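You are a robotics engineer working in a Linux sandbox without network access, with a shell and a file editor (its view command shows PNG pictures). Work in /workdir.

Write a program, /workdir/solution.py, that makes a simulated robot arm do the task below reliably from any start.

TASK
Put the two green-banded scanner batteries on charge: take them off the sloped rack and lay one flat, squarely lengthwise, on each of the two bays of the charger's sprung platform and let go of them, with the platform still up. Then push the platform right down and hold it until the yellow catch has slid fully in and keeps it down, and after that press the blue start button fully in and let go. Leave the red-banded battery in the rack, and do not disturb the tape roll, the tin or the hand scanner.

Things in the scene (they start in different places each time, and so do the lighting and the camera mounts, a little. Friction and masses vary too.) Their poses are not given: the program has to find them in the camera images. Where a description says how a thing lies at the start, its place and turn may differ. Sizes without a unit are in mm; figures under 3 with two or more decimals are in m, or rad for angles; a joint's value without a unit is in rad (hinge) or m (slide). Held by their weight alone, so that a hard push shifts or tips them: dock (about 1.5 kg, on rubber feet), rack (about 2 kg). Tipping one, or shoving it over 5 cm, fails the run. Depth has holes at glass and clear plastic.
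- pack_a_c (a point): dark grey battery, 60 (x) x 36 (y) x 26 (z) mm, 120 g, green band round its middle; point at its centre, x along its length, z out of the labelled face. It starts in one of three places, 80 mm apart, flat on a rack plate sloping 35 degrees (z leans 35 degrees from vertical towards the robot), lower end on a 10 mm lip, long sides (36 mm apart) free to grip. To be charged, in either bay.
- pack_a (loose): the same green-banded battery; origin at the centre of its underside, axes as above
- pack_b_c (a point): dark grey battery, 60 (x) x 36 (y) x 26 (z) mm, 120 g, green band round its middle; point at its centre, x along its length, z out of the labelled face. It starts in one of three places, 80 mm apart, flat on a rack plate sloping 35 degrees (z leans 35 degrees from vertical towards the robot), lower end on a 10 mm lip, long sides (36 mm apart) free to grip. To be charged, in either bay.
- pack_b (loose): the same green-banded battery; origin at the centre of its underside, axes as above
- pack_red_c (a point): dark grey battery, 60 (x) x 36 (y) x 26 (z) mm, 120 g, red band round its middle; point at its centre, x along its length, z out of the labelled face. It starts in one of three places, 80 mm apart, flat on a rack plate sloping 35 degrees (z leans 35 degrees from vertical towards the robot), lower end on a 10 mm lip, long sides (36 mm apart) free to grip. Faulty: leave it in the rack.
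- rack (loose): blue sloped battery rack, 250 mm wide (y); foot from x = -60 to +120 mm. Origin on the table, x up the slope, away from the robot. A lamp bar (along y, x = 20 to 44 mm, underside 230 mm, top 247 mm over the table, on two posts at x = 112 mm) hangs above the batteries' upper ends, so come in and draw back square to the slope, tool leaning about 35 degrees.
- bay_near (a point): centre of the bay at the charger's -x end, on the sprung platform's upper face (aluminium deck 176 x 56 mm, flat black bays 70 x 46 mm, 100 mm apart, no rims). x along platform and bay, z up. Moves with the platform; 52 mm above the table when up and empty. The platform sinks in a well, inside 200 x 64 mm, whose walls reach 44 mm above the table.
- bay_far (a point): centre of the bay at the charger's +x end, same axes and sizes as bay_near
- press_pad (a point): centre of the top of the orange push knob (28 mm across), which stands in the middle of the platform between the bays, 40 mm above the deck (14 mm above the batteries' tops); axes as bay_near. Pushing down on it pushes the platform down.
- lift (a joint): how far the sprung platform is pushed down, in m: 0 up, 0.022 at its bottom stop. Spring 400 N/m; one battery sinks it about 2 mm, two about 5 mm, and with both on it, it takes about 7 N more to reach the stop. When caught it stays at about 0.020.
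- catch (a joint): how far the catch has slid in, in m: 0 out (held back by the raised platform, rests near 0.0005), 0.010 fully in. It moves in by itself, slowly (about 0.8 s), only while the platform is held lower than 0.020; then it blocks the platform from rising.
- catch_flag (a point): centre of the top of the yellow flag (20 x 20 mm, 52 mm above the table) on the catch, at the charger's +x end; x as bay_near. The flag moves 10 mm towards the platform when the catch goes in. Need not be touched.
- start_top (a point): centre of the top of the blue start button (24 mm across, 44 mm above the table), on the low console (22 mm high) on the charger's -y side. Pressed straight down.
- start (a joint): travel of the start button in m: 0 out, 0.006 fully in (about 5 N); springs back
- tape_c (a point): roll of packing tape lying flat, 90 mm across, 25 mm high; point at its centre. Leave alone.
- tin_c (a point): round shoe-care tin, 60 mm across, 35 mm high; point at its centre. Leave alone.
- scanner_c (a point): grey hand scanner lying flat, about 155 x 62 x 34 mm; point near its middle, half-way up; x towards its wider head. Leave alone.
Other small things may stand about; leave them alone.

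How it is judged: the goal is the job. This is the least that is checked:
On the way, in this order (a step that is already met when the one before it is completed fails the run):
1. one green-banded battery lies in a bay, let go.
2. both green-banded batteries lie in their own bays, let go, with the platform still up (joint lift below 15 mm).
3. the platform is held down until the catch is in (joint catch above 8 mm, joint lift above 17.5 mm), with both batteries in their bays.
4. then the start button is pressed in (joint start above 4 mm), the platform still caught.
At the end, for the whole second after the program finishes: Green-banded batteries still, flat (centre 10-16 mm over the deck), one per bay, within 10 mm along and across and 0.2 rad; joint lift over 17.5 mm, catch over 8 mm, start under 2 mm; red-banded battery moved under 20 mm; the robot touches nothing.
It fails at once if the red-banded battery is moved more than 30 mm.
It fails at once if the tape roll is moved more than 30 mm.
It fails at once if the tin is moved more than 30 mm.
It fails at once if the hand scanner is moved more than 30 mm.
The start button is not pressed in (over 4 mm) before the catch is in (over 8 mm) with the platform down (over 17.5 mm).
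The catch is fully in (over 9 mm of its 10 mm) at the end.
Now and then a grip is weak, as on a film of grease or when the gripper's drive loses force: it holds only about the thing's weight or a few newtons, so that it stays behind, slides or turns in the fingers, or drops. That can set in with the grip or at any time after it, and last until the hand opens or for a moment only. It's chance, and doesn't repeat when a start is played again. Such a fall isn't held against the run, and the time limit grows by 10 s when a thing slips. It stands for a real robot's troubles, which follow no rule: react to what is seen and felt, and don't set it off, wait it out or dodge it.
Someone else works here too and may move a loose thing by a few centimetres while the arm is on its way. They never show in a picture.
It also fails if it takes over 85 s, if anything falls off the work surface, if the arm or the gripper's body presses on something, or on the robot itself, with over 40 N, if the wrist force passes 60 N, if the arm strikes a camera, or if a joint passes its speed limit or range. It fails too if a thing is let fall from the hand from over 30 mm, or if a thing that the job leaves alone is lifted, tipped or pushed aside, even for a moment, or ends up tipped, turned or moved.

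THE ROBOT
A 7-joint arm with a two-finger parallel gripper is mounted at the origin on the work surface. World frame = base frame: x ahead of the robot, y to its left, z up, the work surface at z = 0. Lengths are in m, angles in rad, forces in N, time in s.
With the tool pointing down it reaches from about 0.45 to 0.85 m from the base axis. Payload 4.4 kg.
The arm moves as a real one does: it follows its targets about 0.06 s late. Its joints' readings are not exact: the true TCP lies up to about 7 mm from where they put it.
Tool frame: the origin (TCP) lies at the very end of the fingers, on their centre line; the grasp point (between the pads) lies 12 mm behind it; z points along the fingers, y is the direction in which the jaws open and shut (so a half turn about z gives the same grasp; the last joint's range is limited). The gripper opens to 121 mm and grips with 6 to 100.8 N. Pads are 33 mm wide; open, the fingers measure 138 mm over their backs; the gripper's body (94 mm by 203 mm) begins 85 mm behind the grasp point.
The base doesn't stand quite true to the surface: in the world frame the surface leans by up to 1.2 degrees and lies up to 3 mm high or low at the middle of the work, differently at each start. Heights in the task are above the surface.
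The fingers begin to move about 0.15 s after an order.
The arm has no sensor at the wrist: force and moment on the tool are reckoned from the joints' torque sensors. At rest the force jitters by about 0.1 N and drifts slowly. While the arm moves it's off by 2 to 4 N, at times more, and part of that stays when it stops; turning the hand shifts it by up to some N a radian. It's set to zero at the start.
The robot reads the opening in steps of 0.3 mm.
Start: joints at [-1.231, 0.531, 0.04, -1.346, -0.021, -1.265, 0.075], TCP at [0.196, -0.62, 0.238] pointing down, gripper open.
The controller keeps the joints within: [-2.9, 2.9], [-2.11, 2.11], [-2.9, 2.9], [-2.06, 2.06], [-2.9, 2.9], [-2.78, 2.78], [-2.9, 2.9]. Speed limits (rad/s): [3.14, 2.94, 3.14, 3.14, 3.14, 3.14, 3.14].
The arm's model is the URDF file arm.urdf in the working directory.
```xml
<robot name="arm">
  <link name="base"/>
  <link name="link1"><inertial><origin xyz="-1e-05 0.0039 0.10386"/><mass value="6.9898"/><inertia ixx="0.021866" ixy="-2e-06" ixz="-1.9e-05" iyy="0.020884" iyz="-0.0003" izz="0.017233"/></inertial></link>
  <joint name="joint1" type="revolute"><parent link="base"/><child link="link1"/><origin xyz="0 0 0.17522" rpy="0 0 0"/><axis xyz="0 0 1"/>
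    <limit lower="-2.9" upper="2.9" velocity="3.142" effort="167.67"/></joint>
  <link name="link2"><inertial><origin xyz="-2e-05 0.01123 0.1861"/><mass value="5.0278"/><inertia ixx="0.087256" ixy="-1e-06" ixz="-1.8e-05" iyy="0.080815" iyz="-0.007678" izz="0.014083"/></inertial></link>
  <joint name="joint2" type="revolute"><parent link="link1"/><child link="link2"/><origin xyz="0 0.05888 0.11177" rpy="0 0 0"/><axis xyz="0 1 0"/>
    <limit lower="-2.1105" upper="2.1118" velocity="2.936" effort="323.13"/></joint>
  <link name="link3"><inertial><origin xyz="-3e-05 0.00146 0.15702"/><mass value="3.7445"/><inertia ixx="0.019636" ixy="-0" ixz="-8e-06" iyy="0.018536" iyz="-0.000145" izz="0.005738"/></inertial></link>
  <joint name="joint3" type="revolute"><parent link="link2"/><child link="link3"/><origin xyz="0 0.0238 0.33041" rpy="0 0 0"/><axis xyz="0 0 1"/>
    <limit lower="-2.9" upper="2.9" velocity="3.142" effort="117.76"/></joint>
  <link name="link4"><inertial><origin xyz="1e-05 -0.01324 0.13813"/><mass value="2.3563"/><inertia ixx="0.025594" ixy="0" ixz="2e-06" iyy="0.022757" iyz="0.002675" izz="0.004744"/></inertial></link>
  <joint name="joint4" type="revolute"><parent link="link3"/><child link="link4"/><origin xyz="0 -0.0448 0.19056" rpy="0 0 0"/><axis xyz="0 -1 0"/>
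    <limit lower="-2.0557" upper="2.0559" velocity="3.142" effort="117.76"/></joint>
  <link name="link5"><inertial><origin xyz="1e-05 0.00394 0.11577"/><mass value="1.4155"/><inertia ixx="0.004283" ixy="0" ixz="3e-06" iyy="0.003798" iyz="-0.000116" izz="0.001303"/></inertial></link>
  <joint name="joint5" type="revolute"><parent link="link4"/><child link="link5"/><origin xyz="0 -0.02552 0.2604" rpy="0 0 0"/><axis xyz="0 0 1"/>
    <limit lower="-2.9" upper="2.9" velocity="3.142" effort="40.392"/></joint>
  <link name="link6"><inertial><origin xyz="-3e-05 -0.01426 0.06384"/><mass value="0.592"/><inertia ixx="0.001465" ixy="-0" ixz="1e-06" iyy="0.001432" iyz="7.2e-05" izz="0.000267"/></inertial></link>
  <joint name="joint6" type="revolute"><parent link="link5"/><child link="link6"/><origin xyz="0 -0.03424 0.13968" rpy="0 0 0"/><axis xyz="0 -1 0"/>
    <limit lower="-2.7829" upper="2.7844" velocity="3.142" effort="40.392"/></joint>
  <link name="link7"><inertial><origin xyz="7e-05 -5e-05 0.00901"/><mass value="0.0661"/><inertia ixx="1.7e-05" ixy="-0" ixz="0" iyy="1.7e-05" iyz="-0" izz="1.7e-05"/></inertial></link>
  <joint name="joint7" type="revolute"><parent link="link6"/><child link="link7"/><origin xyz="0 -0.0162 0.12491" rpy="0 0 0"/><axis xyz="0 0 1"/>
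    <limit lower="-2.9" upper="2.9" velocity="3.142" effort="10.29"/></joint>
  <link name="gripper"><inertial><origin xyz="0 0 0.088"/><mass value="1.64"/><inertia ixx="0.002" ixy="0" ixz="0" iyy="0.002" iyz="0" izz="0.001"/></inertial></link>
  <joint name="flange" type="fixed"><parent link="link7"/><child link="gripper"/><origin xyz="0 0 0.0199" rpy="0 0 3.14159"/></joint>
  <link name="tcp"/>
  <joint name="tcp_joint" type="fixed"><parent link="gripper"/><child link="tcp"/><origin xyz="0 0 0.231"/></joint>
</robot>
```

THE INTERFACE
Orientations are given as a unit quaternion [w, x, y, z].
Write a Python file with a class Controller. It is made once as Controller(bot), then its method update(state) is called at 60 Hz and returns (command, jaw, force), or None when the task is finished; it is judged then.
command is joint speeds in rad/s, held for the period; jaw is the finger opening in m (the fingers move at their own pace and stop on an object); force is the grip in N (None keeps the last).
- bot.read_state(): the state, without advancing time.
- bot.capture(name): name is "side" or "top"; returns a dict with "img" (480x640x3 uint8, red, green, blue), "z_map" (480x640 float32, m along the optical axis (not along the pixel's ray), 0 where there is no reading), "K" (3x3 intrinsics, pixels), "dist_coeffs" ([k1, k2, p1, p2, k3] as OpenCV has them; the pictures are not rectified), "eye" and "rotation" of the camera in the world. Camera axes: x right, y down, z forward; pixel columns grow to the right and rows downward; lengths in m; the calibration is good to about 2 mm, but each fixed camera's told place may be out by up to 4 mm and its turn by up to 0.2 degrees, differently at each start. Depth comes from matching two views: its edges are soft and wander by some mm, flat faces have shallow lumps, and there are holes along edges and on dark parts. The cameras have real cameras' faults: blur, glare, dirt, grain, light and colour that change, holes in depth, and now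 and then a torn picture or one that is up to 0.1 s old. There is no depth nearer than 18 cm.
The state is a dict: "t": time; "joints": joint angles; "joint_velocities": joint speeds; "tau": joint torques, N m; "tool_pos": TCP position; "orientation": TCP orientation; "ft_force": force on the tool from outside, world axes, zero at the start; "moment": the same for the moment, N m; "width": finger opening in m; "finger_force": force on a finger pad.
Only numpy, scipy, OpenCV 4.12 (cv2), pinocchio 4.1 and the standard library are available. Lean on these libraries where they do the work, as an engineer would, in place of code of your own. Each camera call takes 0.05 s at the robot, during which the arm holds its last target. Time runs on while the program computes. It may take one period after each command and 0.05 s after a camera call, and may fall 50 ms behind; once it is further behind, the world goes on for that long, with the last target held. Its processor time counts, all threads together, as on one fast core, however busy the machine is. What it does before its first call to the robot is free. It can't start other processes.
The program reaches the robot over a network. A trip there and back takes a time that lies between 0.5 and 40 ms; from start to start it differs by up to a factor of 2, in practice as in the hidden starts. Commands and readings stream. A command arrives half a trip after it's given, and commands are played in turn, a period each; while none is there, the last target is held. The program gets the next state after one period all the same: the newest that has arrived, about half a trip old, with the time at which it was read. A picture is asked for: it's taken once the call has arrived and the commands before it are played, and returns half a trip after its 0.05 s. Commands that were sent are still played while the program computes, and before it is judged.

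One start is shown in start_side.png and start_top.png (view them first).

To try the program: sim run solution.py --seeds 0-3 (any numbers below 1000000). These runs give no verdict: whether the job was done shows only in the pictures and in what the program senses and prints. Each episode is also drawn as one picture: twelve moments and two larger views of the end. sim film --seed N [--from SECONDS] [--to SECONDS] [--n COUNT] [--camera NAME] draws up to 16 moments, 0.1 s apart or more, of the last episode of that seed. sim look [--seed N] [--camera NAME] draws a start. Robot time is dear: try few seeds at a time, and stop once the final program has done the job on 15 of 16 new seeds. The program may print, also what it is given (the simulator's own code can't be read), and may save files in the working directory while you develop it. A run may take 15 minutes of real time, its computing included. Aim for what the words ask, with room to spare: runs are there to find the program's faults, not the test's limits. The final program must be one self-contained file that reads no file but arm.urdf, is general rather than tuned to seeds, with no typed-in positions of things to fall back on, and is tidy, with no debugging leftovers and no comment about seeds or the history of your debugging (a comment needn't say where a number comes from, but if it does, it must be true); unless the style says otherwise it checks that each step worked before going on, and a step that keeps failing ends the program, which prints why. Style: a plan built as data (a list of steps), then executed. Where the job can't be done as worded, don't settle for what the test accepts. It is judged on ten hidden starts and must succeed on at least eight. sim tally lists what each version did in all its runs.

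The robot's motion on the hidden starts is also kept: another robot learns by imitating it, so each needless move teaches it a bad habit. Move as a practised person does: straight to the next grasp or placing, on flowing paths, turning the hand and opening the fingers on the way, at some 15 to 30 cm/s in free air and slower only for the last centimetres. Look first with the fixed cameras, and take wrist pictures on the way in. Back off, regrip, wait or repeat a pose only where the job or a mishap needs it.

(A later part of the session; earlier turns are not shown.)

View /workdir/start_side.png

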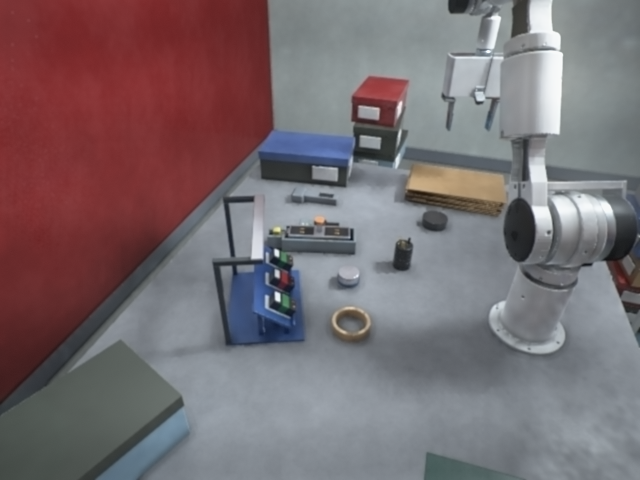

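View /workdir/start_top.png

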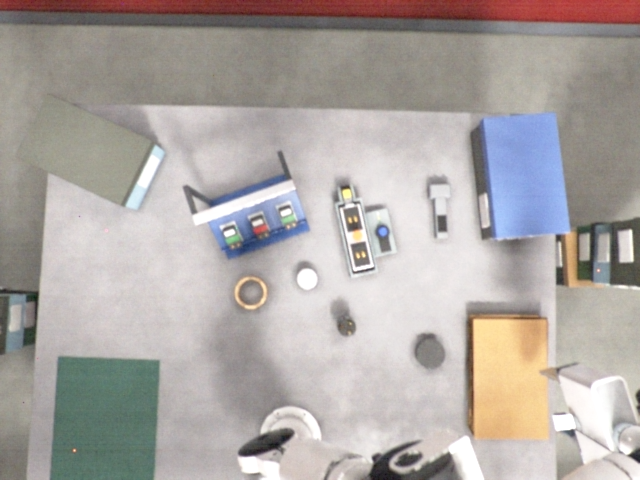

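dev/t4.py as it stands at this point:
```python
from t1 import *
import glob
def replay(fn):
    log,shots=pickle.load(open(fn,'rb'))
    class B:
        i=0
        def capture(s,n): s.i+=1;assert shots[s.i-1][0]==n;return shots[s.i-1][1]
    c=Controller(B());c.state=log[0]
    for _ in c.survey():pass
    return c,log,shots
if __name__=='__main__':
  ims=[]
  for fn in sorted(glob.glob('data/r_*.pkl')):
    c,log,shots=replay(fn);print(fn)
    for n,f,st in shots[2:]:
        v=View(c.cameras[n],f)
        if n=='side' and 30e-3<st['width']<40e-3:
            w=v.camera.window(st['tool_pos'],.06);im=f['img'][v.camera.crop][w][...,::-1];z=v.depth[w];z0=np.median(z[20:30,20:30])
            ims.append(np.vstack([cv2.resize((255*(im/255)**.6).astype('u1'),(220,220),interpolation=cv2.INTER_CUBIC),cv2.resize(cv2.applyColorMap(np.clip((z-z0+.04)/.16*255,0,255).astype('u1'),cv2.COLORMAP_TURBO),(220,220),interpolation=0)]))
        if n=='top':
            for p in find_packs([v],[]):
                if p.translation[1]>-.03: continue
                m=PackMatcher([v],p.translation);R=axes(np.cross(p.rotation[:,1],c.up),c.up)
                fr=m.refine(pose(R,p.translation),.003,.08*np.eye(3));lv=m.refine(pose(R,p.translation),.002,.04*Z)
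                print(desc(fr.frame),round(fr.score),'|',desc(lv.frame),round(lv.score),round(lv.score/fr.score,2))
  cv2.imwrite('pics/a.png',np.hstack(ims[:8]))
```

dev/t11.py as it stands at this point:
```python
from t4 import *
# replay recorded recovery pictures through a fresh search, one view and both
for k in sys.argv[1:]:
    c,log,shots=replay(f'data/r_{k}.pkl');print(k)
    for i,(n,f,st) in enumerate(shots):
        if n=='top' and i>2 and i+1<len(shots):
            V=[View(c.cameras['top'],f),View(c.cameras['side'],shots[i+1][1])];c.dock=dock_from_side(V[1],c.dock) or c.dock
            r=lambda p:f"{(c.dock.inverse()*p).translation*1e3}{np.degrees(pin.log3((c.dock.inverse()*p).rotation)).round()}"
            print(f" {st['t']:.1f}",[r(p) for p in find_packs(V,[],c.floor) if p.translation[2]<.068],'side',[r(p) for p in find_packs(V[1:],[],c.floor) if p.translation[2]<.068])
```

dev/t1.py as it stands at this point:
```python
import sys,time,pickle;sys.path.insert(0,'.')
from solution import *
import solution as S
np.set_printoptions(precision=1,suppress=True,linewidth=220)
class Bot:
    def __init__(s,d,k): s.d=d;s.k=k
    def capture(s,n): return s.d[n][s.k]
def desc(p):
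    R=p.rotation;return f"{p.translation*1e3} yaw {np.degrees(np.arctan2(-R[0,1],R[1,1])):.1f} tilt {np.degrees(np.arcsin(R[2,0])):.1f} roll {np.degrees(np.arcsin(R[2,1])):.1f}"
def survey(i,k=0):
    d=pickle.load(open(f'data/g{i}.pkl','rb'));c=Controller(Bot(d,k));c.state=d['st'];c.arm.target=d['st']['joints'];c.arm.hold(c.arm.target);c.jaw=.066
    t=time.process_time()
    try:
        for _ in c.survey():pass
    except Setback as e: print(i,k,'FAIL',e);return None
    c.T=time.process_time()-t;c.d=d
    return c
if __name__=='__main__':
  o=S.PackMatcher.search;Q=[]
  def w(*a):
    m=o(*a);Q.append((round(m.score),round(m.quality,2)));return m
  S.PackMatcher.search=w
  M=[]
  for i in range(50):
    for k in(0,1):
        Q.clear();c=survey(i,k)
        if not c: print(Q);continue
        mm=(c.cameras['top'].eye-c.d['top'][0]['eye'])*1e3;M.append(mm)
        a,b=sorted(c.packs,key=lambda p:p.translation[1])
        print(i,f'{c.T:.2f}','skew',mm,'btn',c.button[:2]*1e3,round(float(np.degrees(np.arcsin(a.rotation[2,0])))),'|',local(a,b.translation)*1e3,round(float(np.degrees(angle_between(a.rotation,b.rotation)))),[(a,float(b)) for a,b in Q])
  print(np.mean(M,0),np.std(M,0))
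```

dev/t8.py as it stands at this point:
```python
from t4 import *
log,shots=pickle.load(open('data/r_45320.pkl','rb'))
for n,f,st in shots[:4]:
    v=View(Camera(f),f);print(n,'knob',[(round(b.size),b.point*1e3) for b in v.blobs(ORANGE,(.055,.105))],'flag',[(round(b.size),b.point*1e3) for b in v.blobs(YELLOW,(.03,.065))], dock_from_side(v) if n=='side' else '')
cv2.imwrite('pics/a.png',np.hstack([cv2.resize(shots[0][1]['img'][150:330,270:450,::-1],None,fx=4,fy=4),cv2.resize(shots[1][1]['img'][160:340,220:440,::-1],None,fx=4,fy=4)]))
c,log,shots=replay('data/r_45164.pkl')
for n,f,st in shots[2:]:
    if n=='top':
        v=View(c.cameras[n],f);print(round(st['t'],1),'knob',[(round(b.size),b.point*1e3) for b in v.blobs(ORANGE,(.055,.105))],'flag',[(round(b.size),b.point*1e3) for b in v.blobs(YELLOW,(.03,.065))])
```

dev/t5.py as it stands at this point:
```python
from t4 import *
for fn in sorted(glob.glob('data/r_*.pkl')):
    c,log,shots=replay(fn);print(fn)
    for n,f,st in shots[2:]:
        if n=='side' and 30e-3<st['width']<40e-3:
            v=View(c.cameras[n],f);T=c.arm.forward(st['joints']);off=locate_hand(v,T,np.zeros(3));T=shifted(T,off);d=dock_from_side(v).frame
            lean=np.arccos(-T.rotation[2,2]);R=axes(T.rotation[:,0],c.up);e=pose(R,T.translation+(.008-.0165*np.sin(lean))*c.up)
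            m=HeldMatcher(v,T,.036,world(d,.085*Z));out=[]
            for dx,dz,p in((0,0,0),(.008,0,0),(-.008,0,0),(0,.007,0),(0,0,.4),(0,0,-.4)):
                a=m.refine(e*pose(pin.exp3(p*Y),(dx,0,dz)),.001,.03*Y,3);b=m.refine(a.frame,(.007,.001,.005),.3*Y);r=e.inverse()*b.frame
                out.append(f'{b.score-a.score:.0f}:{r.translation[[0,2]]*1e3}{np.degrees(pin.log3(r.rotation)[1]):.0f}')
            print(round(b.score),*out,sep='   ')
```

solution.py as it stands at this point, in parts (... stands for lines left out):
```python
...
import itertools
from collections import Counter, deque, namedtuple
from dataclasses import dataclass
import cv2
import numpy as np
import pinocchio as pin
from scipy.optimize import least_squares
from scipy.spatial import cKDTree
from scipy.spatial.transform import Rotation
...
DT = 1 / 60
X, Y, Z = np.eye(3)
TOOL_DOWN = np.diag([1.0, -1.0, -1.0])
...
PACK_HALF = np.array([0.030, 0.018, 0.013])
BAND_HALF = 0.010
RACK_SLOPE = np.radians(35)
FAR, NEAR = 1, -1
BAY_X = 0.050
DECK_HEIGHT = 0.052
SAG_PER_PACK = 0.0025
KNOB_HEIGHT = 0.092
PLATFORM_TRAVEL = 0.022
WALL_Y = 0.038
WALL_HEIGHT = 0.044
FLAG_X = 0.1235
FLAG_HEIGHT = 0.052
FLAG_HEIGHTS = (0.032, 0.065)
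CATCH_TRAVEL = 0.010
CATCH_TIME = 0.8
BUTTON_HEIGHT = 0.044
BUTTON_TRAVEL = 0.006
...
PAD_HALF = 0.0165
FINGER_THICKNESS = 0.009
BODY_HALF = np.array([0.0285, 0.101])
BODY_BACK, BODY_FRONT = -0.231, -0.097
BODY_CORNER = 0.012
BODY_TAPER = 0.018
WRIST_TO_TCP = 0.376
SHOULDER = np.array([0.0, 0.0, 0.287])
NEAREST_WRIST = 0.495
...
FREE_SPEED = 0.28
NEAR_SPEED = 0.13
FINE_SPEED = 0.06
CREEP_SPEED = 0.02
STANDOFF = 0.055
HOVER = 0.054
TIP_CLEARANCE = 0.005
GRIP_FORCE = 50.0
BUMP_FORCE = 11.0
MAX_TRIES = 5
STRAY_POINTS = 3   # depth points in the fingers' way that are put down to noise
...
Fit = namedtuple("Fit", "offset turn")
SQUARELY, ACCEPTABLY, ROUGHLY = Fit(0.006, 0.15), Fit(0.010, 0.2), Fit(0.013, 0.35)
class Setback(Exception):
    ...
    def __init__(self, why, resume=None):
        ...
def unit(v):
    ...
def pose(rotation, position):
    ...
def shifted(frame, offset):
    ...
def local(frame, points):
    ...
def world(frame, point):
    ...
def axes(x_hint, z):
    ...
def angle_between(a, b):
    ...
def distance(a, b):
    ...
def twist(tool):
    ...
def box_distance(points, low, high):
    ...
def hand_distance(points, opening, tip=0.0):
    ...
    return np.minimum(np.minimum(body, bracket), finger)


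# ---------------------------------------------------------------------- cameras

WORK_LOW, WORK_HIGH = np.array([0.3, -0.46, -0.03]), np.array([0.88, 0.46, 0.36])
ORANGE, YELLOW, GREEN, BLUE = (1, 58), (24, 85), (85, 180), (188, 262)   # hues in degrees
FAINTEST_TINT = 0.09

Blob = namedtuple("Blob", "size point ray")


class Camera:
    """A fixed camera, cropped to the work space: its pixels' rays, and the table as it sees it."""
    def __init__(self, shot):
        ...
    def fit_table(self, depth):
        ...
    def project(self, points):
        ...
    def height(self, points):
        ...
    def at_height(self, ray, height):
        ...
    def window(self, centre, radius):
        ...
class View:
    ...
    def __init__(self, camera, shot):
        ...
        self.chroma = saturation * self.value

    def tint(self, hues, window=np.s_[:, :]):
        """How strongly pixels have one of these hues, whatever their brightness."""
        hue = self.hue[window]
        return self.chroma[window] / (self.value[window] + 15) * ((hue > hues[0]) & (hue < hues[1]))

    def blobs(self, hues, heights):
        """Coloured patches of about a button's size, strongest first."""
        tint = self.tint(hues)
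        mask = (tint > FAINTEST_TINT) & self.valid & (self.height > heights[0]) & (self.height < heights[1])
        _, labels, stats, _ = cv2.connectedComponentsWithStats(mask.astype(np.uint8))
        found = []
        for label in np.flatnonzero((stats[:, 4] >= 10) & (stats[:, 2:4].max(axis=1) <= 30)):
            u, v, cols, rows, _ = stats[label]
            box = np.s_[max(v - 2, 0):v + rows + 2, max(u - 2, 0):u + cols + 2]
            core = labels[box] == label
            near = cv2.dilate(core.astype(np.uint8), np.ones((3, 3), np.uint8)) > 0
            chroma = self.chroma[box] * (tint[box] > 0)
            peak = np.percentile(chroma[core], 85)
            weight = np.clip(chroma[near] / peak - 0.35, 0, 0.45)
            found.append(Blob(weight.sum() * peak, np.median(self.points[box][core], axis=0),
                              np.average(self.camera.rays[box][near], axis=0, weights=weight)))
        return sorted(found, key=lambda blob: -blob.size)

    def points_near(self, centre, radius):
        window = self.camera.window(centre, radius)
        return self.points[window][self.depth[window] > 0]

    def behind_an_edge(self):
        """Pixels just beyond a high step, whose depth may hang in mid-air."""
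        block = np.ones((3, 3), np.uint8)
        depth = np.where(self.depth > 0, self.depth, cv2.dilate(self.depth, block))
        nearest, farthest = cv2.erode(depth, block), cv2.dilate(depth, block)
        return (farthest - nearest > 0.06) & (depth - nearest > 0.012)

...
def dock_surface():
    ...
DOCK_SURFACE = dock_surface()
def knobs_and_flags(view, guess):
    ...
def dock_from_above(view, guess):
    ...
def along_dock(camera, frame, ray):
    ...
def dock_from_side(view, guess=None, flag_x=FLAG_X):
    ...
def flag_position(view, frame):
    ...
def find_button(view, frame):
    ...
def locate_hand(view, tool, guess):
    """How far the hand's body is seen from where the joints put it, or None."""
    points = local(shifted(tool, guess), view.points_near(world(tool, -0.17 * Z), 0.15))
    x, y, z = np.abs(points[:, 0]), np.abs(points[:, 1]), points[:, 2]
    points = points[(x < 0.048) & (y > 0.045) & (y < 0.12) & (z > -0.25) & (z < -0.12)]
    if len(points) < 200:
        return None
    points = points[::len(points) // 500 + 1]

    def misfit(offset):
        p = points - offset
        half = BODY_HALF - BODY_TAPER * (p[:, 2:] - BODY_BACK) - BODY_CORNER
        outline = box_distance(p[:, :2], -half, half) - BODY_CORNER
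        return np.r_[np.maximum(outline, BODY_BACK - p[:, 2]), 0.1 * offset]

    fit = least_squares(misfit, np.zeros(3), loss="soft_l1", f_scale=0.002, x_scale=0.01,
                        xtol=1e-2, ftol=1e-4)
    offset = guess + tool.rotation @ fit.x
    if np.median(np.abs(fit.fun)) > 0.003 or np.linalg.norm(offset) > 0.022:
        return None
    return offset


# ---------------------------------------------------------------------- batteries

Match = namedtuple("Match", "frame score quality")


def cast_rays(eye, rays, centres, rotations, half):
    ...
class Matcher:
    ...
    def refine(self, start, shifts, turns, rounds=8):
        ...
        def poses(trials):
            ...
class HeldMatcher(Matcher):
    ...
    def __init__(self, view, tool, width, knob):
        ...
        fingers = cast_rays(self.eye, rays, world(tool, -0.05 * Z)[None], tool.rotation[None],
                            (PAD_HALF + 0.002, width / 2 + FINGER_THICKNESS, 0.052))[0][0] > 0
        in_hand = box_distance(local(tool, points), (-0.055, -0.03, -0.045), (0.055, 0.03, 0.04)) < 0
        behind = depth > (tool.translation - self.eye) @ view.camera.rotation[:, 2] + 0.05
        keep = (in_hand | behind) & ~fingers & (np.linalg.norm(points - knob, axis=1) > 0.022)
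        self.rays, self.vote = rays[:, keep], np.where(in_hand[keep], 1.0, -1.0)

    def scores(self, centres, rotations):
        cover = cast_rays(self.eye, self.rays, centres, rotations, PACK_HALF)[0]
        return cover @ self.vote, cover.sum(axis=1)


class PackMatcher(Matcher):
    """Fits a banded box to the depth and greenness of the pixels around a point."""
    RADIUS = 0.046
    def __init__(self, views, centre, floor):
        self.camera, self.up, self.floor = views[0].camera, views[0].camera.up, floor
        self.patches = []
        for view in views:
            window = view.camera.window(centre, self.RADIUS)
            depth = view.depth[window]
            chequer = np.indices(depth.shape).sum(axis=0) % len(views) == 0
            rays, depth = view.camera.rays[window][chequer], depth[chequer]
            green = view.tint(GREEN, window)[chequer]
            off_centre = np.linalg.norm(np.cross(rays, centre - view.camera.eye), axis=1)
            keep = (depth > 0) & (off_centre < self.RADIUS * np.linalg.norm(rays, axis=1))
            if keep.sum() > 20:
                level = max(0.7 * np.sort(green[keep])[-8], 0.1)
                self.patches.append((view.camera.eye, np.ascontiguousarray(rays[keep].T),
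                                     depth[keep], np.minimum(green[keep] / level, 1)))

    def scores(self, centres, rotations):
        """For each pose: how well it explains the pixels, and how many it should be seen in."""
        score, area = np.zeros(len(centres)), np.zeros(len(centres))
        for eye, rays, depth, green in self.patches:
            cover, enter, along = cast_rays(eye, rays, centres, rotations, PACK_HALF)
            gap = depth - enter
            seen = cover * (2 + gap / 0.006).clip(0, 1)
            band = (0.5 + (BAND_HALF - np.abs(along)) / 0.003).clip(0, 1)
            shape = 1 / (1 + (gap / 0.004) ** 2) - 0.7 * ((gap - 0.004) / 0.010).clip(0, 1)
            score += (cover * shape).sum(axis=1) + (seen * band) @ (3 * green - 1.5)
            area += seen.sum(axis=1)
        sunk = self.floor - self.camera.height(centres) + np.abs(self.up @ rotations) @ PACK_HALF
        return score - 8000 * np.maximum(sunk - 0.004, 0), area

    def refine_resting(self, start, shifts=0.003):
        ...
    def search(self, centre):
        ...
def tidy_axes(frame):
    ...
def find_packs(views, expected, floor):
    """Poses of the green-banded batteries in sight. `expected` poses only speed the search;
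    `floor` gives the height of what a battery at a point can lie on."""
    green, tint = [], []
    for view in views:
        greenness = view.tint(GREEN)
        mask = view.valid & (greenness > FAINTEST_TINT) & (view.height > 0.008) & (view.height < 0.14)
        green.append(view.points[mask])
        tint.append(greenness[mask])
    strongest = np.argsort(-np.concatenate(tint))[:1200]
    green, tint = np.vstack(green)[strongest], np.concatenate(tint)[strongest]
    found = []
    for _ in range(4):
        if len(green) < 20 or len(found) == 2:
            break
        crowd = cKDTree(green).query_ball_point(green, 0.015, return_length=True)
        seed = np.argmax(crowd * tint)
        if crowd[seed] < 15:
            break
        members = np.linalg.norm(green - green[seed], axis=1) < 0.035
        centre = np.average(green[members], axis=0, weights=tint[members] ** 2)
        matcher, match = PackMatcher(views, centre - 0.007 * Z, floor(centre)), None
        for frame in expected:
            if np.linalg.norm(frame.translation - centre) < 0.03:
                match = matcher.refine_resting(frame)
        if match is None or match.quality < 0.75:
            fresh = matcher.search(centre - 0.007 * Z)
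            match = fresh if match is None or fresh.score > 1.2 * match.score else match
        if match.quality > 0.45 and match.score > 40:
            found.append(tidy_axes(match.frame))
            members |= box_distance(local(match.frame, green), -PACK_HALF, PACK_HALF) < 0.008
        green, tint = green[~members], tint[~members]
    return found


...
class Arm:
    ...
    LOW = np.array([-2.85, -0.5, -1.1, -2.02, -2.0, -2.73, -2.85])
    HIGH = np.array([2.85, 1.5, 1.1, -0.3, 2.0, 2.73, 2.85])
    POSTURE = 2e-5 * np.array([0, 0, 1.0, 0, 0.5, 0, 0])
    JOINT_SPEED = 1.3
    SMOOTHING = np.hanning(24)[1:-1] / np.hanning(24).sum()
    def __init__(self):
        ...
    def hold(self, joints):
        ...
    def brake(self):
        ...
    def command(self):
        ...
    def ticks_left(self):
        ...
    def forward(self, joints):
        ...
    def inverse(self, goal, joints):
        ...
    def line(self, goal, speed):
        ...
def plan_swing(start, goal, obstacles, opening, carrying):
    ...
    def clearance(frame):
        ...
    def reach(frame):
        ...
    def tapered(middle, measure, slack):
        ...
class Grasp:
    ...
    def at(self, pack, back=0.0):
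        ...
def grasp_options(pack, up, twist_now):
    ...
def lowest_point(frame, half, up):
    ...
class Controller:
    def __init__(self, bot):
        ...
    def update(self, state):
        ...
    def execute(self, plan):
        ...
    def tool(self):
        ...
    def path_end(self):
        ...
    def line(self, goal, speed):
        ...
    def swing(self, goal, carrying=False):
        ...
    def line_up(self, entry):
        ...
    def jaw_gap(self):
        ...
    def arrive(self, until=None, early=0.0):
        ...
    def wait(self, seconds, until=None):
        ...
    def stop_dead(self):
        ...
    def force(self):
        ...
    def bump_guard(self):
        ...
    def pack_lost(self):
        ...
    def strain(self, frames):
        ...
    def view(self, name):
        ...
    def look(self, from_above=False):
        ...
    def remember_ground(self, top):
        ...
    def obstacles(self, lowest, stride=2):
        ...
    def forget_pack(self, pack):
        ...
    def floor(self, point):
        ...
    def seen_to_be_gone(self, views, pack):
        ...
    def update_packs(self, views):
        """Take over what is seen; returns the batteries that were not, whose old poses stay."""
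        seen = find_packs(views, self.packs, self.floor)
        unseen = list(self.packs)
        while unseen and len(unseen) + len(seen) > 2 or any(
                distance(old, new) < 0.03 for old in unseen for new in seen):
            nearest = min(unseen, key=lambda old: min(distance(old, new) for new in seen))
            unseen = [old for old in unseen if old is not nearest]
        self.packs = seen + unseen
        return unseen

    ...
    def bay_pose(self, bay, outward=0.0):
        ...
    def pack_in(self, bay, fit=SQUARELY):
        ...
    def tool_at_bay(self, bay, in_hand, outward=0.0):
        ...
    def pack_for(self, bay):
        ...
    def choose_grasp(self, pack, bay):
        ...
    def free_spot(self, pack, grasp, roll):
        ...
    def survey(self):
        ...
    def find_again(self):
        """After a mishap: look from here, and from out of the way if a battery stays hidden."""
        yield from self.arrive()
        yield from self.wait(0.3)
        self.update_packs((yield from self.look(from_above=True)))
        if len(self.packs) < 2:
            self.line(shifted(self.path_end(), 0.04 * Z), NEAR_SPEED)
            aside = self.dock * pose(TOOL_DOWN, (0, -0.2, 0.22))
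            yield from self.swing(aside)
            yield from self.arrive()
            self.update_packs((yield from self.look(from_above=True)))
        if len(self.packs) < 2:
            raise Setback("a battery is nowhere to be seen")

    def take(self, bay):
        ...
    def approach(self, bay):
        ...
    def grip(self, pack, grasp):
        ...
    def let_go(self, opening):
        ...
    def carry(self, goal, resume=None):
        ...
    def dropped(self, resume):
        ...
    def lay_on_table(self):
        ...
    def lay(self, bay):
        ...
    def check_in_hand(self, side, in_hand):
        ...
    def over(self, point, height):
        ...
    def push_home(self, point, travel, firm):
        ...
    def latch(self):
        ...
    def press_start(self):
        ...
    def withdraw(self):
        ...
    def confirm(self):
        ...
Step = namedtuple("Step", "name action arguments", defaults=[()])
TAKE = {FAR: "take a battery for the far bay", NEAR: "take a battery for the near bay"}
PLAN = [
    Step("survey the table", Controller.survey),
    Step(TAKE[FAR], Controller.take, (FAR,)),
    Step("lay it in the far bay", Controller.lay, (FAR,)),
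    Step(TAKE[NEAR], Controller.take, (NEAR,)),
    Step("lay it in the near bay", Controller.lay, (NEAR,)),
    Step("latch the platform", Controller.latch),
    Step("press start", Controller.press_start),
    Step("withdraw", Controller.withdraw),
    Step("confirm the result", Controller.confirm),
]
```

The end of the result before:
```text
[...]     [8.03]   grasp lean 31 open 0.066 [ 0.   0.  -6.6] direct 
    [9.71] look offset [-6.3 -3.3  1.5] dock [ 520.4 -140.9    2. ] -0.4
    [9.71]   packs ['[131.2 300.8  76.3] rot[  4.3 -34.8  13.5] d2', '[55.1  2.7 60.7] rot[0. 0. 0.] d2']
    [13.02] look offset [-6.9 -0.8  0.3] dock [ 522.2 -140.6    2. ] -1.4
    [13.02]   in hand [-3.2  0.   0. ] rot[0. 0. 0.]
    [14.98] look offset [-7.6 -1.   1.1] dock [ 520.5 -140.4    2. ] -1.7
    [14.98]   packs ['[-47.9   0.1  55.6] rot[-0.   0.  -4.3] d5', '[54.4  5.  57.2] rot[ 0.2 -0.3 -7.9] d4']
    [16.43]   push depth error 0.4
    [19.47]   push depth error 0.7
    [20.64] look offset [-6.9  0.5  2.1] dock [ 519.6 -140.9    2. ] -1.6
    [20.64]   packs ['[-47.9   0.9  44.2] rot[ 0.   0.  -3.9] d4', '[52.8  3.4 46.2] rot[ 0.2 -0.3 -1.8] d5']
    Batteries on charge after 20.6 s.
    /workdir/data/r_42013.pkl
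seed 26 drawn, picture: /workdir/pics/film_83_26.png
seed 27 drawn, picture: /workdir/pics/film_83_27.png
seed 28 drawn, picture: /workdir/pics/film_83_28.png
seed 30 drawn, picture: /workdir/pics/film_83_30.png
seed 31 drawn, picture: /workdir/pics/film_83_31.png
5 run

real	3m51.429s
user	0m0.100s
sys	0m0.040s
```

```bash
cd /workdir; cat > dev/t12.py <<'E'
from t4 import *
c,log,shots=replay('data/r_43135.pkl')
ims=[]
for i,(n,f,st) in enumerate(shots):
    if n=='side' and round(st['t']) in(15,16,18,26):
        v=View(c.cameras[n],f);W=v.camera.window(world(c.dock,.03*Z),.16);raw=f['img'][v.camera.crop][W]
        ims.append(np.vstack([cv2.resize(raw[...,::-1],(420,420),interpolation=cv2.INTER_CUBIC),cv2.resize(cv2.applyColorMap(np.clip(v.tint(GREEN,W)*800,0,255).astype('u1'),cv2.COLORMAP_TURBO),(420,420),interpolation=0)]))
        w=v.camera.window(world(c.dock,np.array([.05,0,.075])),.004);print(st['t'],f['img'][v.camera.crop][w].mean((0,1)),v.hue[w].mean(),v.tint((0,360),w).mean(),'table',np.median(f['img'][v.camera.crop][v.valid&(abs(v.height)<.004)],axis=0))
        T=c.arm.forward(st['joints']);print(T.translation,locate_hand(v,T,np.zeros(3)),v.camera.crop,v.camera.project(world(T,-.231*Z)[None]))
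cv2.imwrite('pics/a.png',np.hstack(ims[:4]))
E
python3 dev/t12.py
```

View /workdir/pics/a.png

```text
14.6417 [131.  157.6 139.7] 110.11664 0.08165325 table [106. 119. 116.]
[ 0.5 -0.2  0.1] [-0.  0.  0.] (slice(np.int64(83), np.int64(480), None), slice(np.int64(16), np.int64(443), None)) [[322.3  51.5]]
16.3167 [121.2 145.4 129.2] 110.31584 0.07138903 table [108. 121. 118.]
[ 0.6 -0.4  0.2] [ 0.  0. -0.] (slice(np.int64(83), np.int64(480), None), slice(np.int64(16), np.int64(443), None)) [[323.3 -18. ]]
18.4417 [126.2 153.2 139. ] 124.472305 0.0653477 table [103. 116. 113.]
[ 0.5 -0.1  0.1] [0. 0. 0.] (slice(np.int64(83), np.int64(480), None), slice(np.int64(16), np.int64(443), None)) [[312.8  77.6]]
25.6167 [88.2 94.5 96.2] 307.50873 0.04189317 table [102. 115. 112.]
[ 0.5 -0.   0.1] [0. 0. 0.] (slice(np.int64(83), np.int64(480), None), slice(np.int64(16), np.int64(443), None)) [[305.9  96.9]]
```

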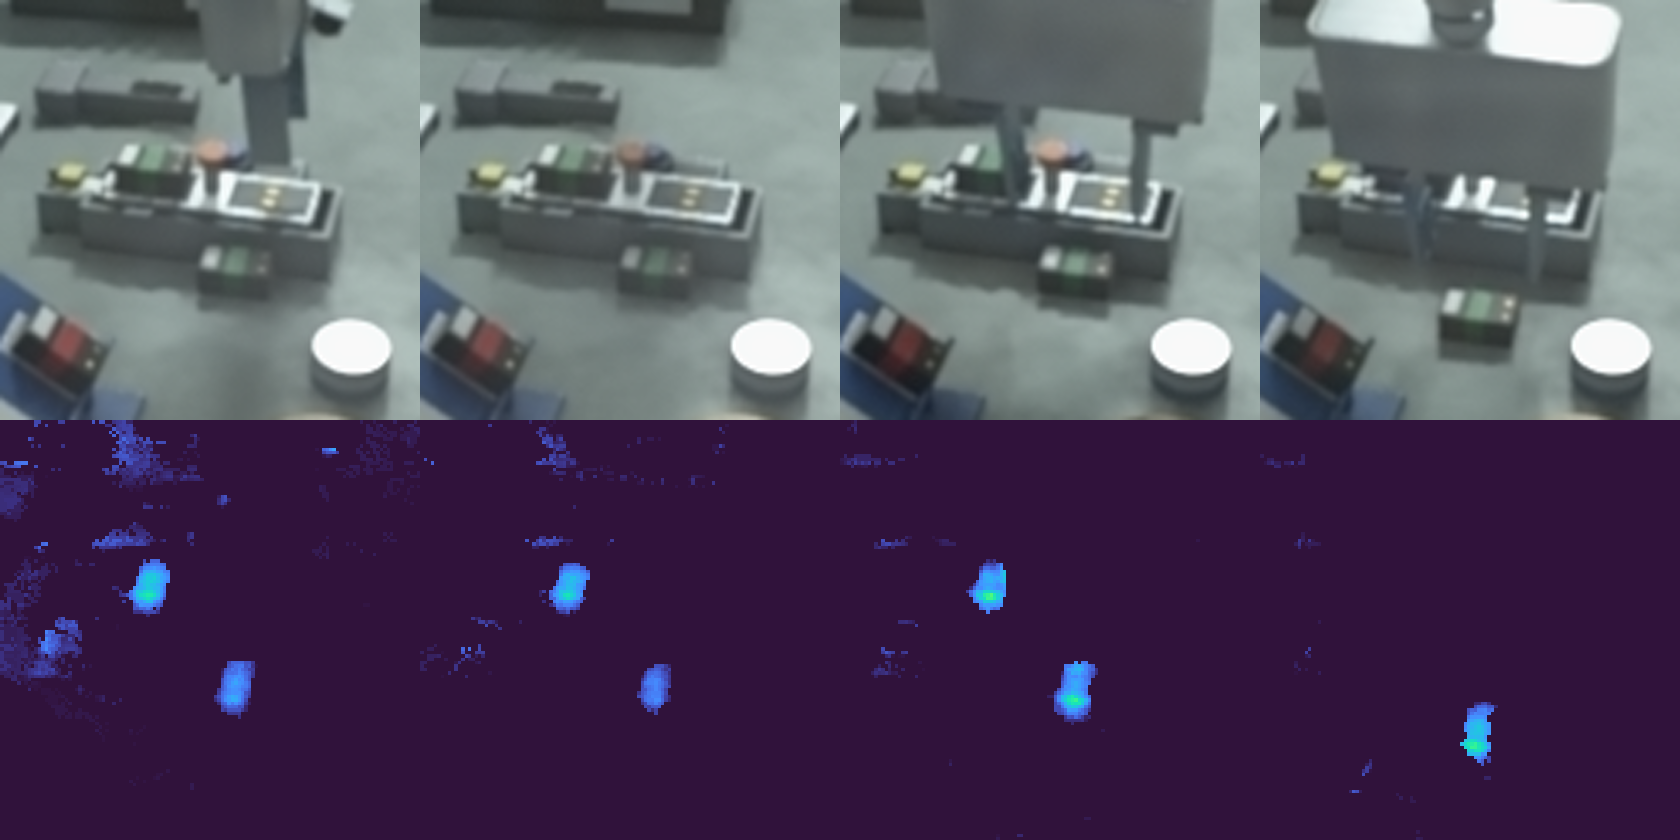

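```bash
cd /workdir; python3 - <<'E'
s=open('solution.py').read()
def rep(a,b):
    global s
    assert s.count(a)==1,(s.count(a),a)
    s=s.replace(a,b)
def between(a,b,new):
    global s
    i=s.index(a);j=s.index(b,i);s=s[:i]+new+s[j:]
rep("FAINTEST_TINT = 0.09","CLEAR_TINT, FAINT_TINT = 0.13, 0.045")
between('    def blobs(','    def points_near','''    def blobs(self, hues, heights):
        """Coloured patches of about a button's size, strongest first."""
        tint = self.tint(hues)
        allowed = self.valid & (self.height > heights[0]) & (self.height < heights[1])
        found = []
        for threshold in (CLEAR_TINT, FAINT_TINT):
            mask = (allowed & (tint > threshold)).astype(np.uint8)
            _, labels, stats, _ = cv2.connectedComponentsWithStats(mask)
            for label in np.flatnonzero((stats[:, 4] >= 10) & (stats[:, 2:4].max(axis=1) <= 30)):
                u, v, cols, rows, _ = stats[label]
                box = np.s_[max(v - 2, 0):v + rows + 2, max(u - 2, 0):u + cols + 2]
                core = labels[box] == label
                if threshold == CLEAR_TINT or (tint[box][core] > CLEAR_TINT).sum() < 10:
                    found.append(self.blob(box, core, self.chroma[box] * (tint[box] > 0)))
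        return sorted(found, key=lambda blob: -blob.size)

    def blob(self, box, core, chroma):
        near = cv2.dilate(core.astype(np.uint8), np.ones((3, 3), np.uint8)) > 0
        peak = np.percentile(chroma[core], 85)
        weight = np.clip(chroma[near] / peak - 0.35, 0, 0.45)
        return Blob(weight.sum() * peak, np.median(self.points[box][core], axis=0),
                    np.average(self.camera.rays[box][near], axis=0, weights=weight))

''')
between("                level = max(0.7 * np.sort","    def scores(self, centres, rotations):\n        \"\"\"For each",'''                # Where glare has washed the colour out, it counts neither way.
                peak = np.sort(green[keep])[-8]
                vote = 3 * np.minimum(green[keep] / (0.7 * peak), 1) - 1.5 if peak > FAINT_TINT else 0 * green[keep]
                self.patches.append((view.camera.eye, np.ascontiguousarray(rays[keep].T), depth[keep], vote))

''')
rep("for eye, rays, depth, green in self.patches","for eye, rays, depth, green_vote in self.patches")
rep("(seen * band) @ (3 * green - 1.5)","(seen * band) @ green_vote")
rep("(greenness > FAINTEST_TINT)","(greenness > FAINT_TINT)")
rep("np.argmax(crowd * tint)","np.argmax((crowd >= 15) * crowd * tint ** 2)")
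rep('''        seen = find_packs(views, self.packs, self.floor)
''','''        seen = find_packs(views, self.packs, self.floor)
        for pack in self.packs:
            if len(seen) < 2 and all(distance(pack, new) > 0.03 for new in seen):
                match = PackMatcher(views, pack.translation, self.floor(pack.translation)).refine_resting(pack)
                if match.quality > 0.35 and match.score > 40:
                    seen.append(match.frame)
''')
between("    fit = least_squares(misfit","\n\n# ---",'''    fit = least_squares(misfit, np.zeros(3), loss="soft_l1", f_scale=0.002, x_scale=0.01,
                        xtol=3e-3, ftol=1e-4)
    offset, fitted = guess + tool.rotation @ fit.x, points - fit.x
    on_back = (np.abs(fitted[:, 2] - BODY_BACK) < 0.004) & (np.abs(fitted[:, :2]) < BODY_HALF - 0.007).all(axis=1)
    if np.median(np.abs(fit.fun)) > 0.003 or on_back.sum() < 15 or np.linalg.norm(offset) > 0.022:
        return None
    return offset
''')
rep("(0, -0.2, 0.22)","(0, -0.2, 0.19)")
open('solution.py','w').write(s)
E
cat > dev/t13.py <<'E'
from t4 import *
bad=0;n_=0
for fn in sorted(glob.glob('data/r_*.pkl')+glob.glob('old/r_*')):
    try: c,log,shots=replay(fn)
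    except Exception as e: print(fn,repr(e));continue
    out=[];c.hand_offset=np.zeros(3);T0=[]
    for i,(n,f,st) in enumerate(shots[2:]):
        if n!='side' or shots[i+1][0]=='top' or st['width']>.002: continue
        v=View(c.cameras[n],f);t=time.process_time();o=locate_hand(v,c.arm.forward(st['joints']),np.zeros(3));d=dock_from_side(v,c.dock);c.latched=d is None
        if d is None:d=dock_from_side(v,c.dock,FLAG_X-.01)
        c.dock=d or c.dock;z=.045 if c.latched else .06
        c.packs=[c.dock*pose(np.eye(3),(x,0,z)) for x in(.05,-.05)];u=c.update_packs([v]);T0.append(time.process_time()-t)
        out.append(('H!' if o is None else '')+('D!' if d is None else '')+('U!'*len(u))+''.join('.' if c.pack_in(b) is not None else 'a' if c.pack_in(b,ACCEPTABLY) is not None else 'X' for b in(1,-1)))
    print(fn,out,np.round(T0,2)*1e3)
E
export OMP_NUM_THREADS=1; python3 dev/t13.py; python3 dev/t11.py 43135;python3 dev/t1.py > /tmp/o; grep FAIL /tmp/o; awk '{print $2}' /tmp/o | sort -n | sed -n '2p;50p;100p'; cut -d']' -f4 /tmp/o | awk '{print $1}' | sort -n | uniq -c; cut -d']' -f3 /tmp/o | awk '{print $1}' | sort -n | uniq -c
```

```text
data/r_42013.pkl ['..', '..', '..'] [ 90. 110. 110.]
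data/r_42098.pkl ['..', '..', '..'] [ 80. 110. 110.]
data/r_42830.pkl ['..', '..', '..'] [ 70. 110. 100.]
data/r_43135.pkl [] []
data/r_43246.pkl ['..', '..', '..'] [70. 90. 80.]
data/r_44165.pkl ['..', '..', '..'] [ 80. 110. 120.]
data/r_44452.pkl ['..', '..', '..'] [ 90. 100. 120.]
data/r_44835.pkl ['..', 'D!..', '..'] [ 90. 100. 110.]
data/r_44838.pkl ['..', '..', '..'] [100. 120. 130.]
data/r_44981.pkl ['..', '..', '..'] [ 90. 110. 120.]
data/r_45046.pkl ['..', '..', '..'] [100. 120. 110.]
data/r_45164.pkl ['..', '..', '..'] [ 90. 120. 120.]
data/r_45320.pkl ['..', '..', '..'] [ 70.  90. 100.]
data/r_45995.pkl ['..', '..', '..'] [ 90. 100. 100.]
data/r_46137.pkl ['..', '..', 'a.'] [ 80. 100. 110.]
data/r_46817.pkl ['.a', '.a', '..', '..', '..'] [ 80.  80.  80. 120. 100.]
data/r_47471.pkl ['..', '..', '..'] [110. 140. 130.]
data/r_47659.pkl ['..', '..', '..'] [100. 110. 110.]
data/r_48780.pkl ['aa', 'aa', '.a', '..', '.a', '.a', '.a', '.a', '..'] [ 90.  90.  80. 120. 120. 110. 120. 110. 120.]
data/r_48791.pkl ['..', '..', '..'] [ 90. 100. 110.]
data/r_48972.pkl ['..', '..', '..'] [ 90. 120. 130.]
old/r_43341.pkl ['..', '..', '..'] [ 90. 120. 110.]
old/r_44045.pkl ['..', '..', '..'] [ 90. 100. 120.]
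old/r_45061.pkl ['..', '..', '..'] [ 90. 120. 120.]
old/r_45572.pkl ['..', '..', '..'] [100. 120. 130.]
43135
 10.7 ['[50.5 -0.2 61.4][ 0. -0. -1.]'] side []
 14.6 ['[48.9  0.7 62.9][ 0. -0. -4.]', '[-35.6  58.3  12.3][ 0. -0. -1.]'] side ['[48.3  0.7 62.9][ 0. -0. -6.]', '[-35.5  57.9  12.3][ 0. -0. -0.]']
 16.2 ['[-35.3  56.5  12.4][ 0. -0.  0.]'] side ['[-35.6  57.4  12.8][0. 0. 1.]']
 18.4 ['[-34.8  59.1  13.5][ 0. -0. -1.]'] side ['[-34.7  59.1  13.5][-0.  0. -1.]']
 18.5 ['[50.1  0.3 63. ][ 0. -0.  0.]', '[-34.4  59.2  13.1][ 0. -0.  0.]'] side ['[-34.8  59.1  13.1][ 0. -0.  0.]', '[45.9  7.4 61.6][ 89. -14. -14.]']
 25.6 ['[50.4  0.5 61.9][ 0. -0.  0.]', '[-32.9 119.9  13. ][ 0. -0. -2.]'] side ['[-33.1 119.5  13. ][-0.  0. -2.]']
 27.6 ['[48.6 -0.3 62.3][ 0. -0. -0.]', '[-32.7 118.3  11.6][ 0. -0.  1.]'] side ['[47.9  1.  62.8][ 0. -0. -2.]', '[-33.2 118.7  12. ][-0.  0. -2.]']
 29.6 ['[48.7  0.4 63. ][ 0. -0. -4.]', '[-32.8 119.2  11. ][ 0. -0.  1.]'] side ['[-32.8 119.5  10.6][-0.  0. -1.]']
0.46
0.53
0.70
      1 
     21 0
     28 1
     26 2
     13 3
      7 4
      4 5
      1 8
      1 
     26 34
     49 35
     25 36
```

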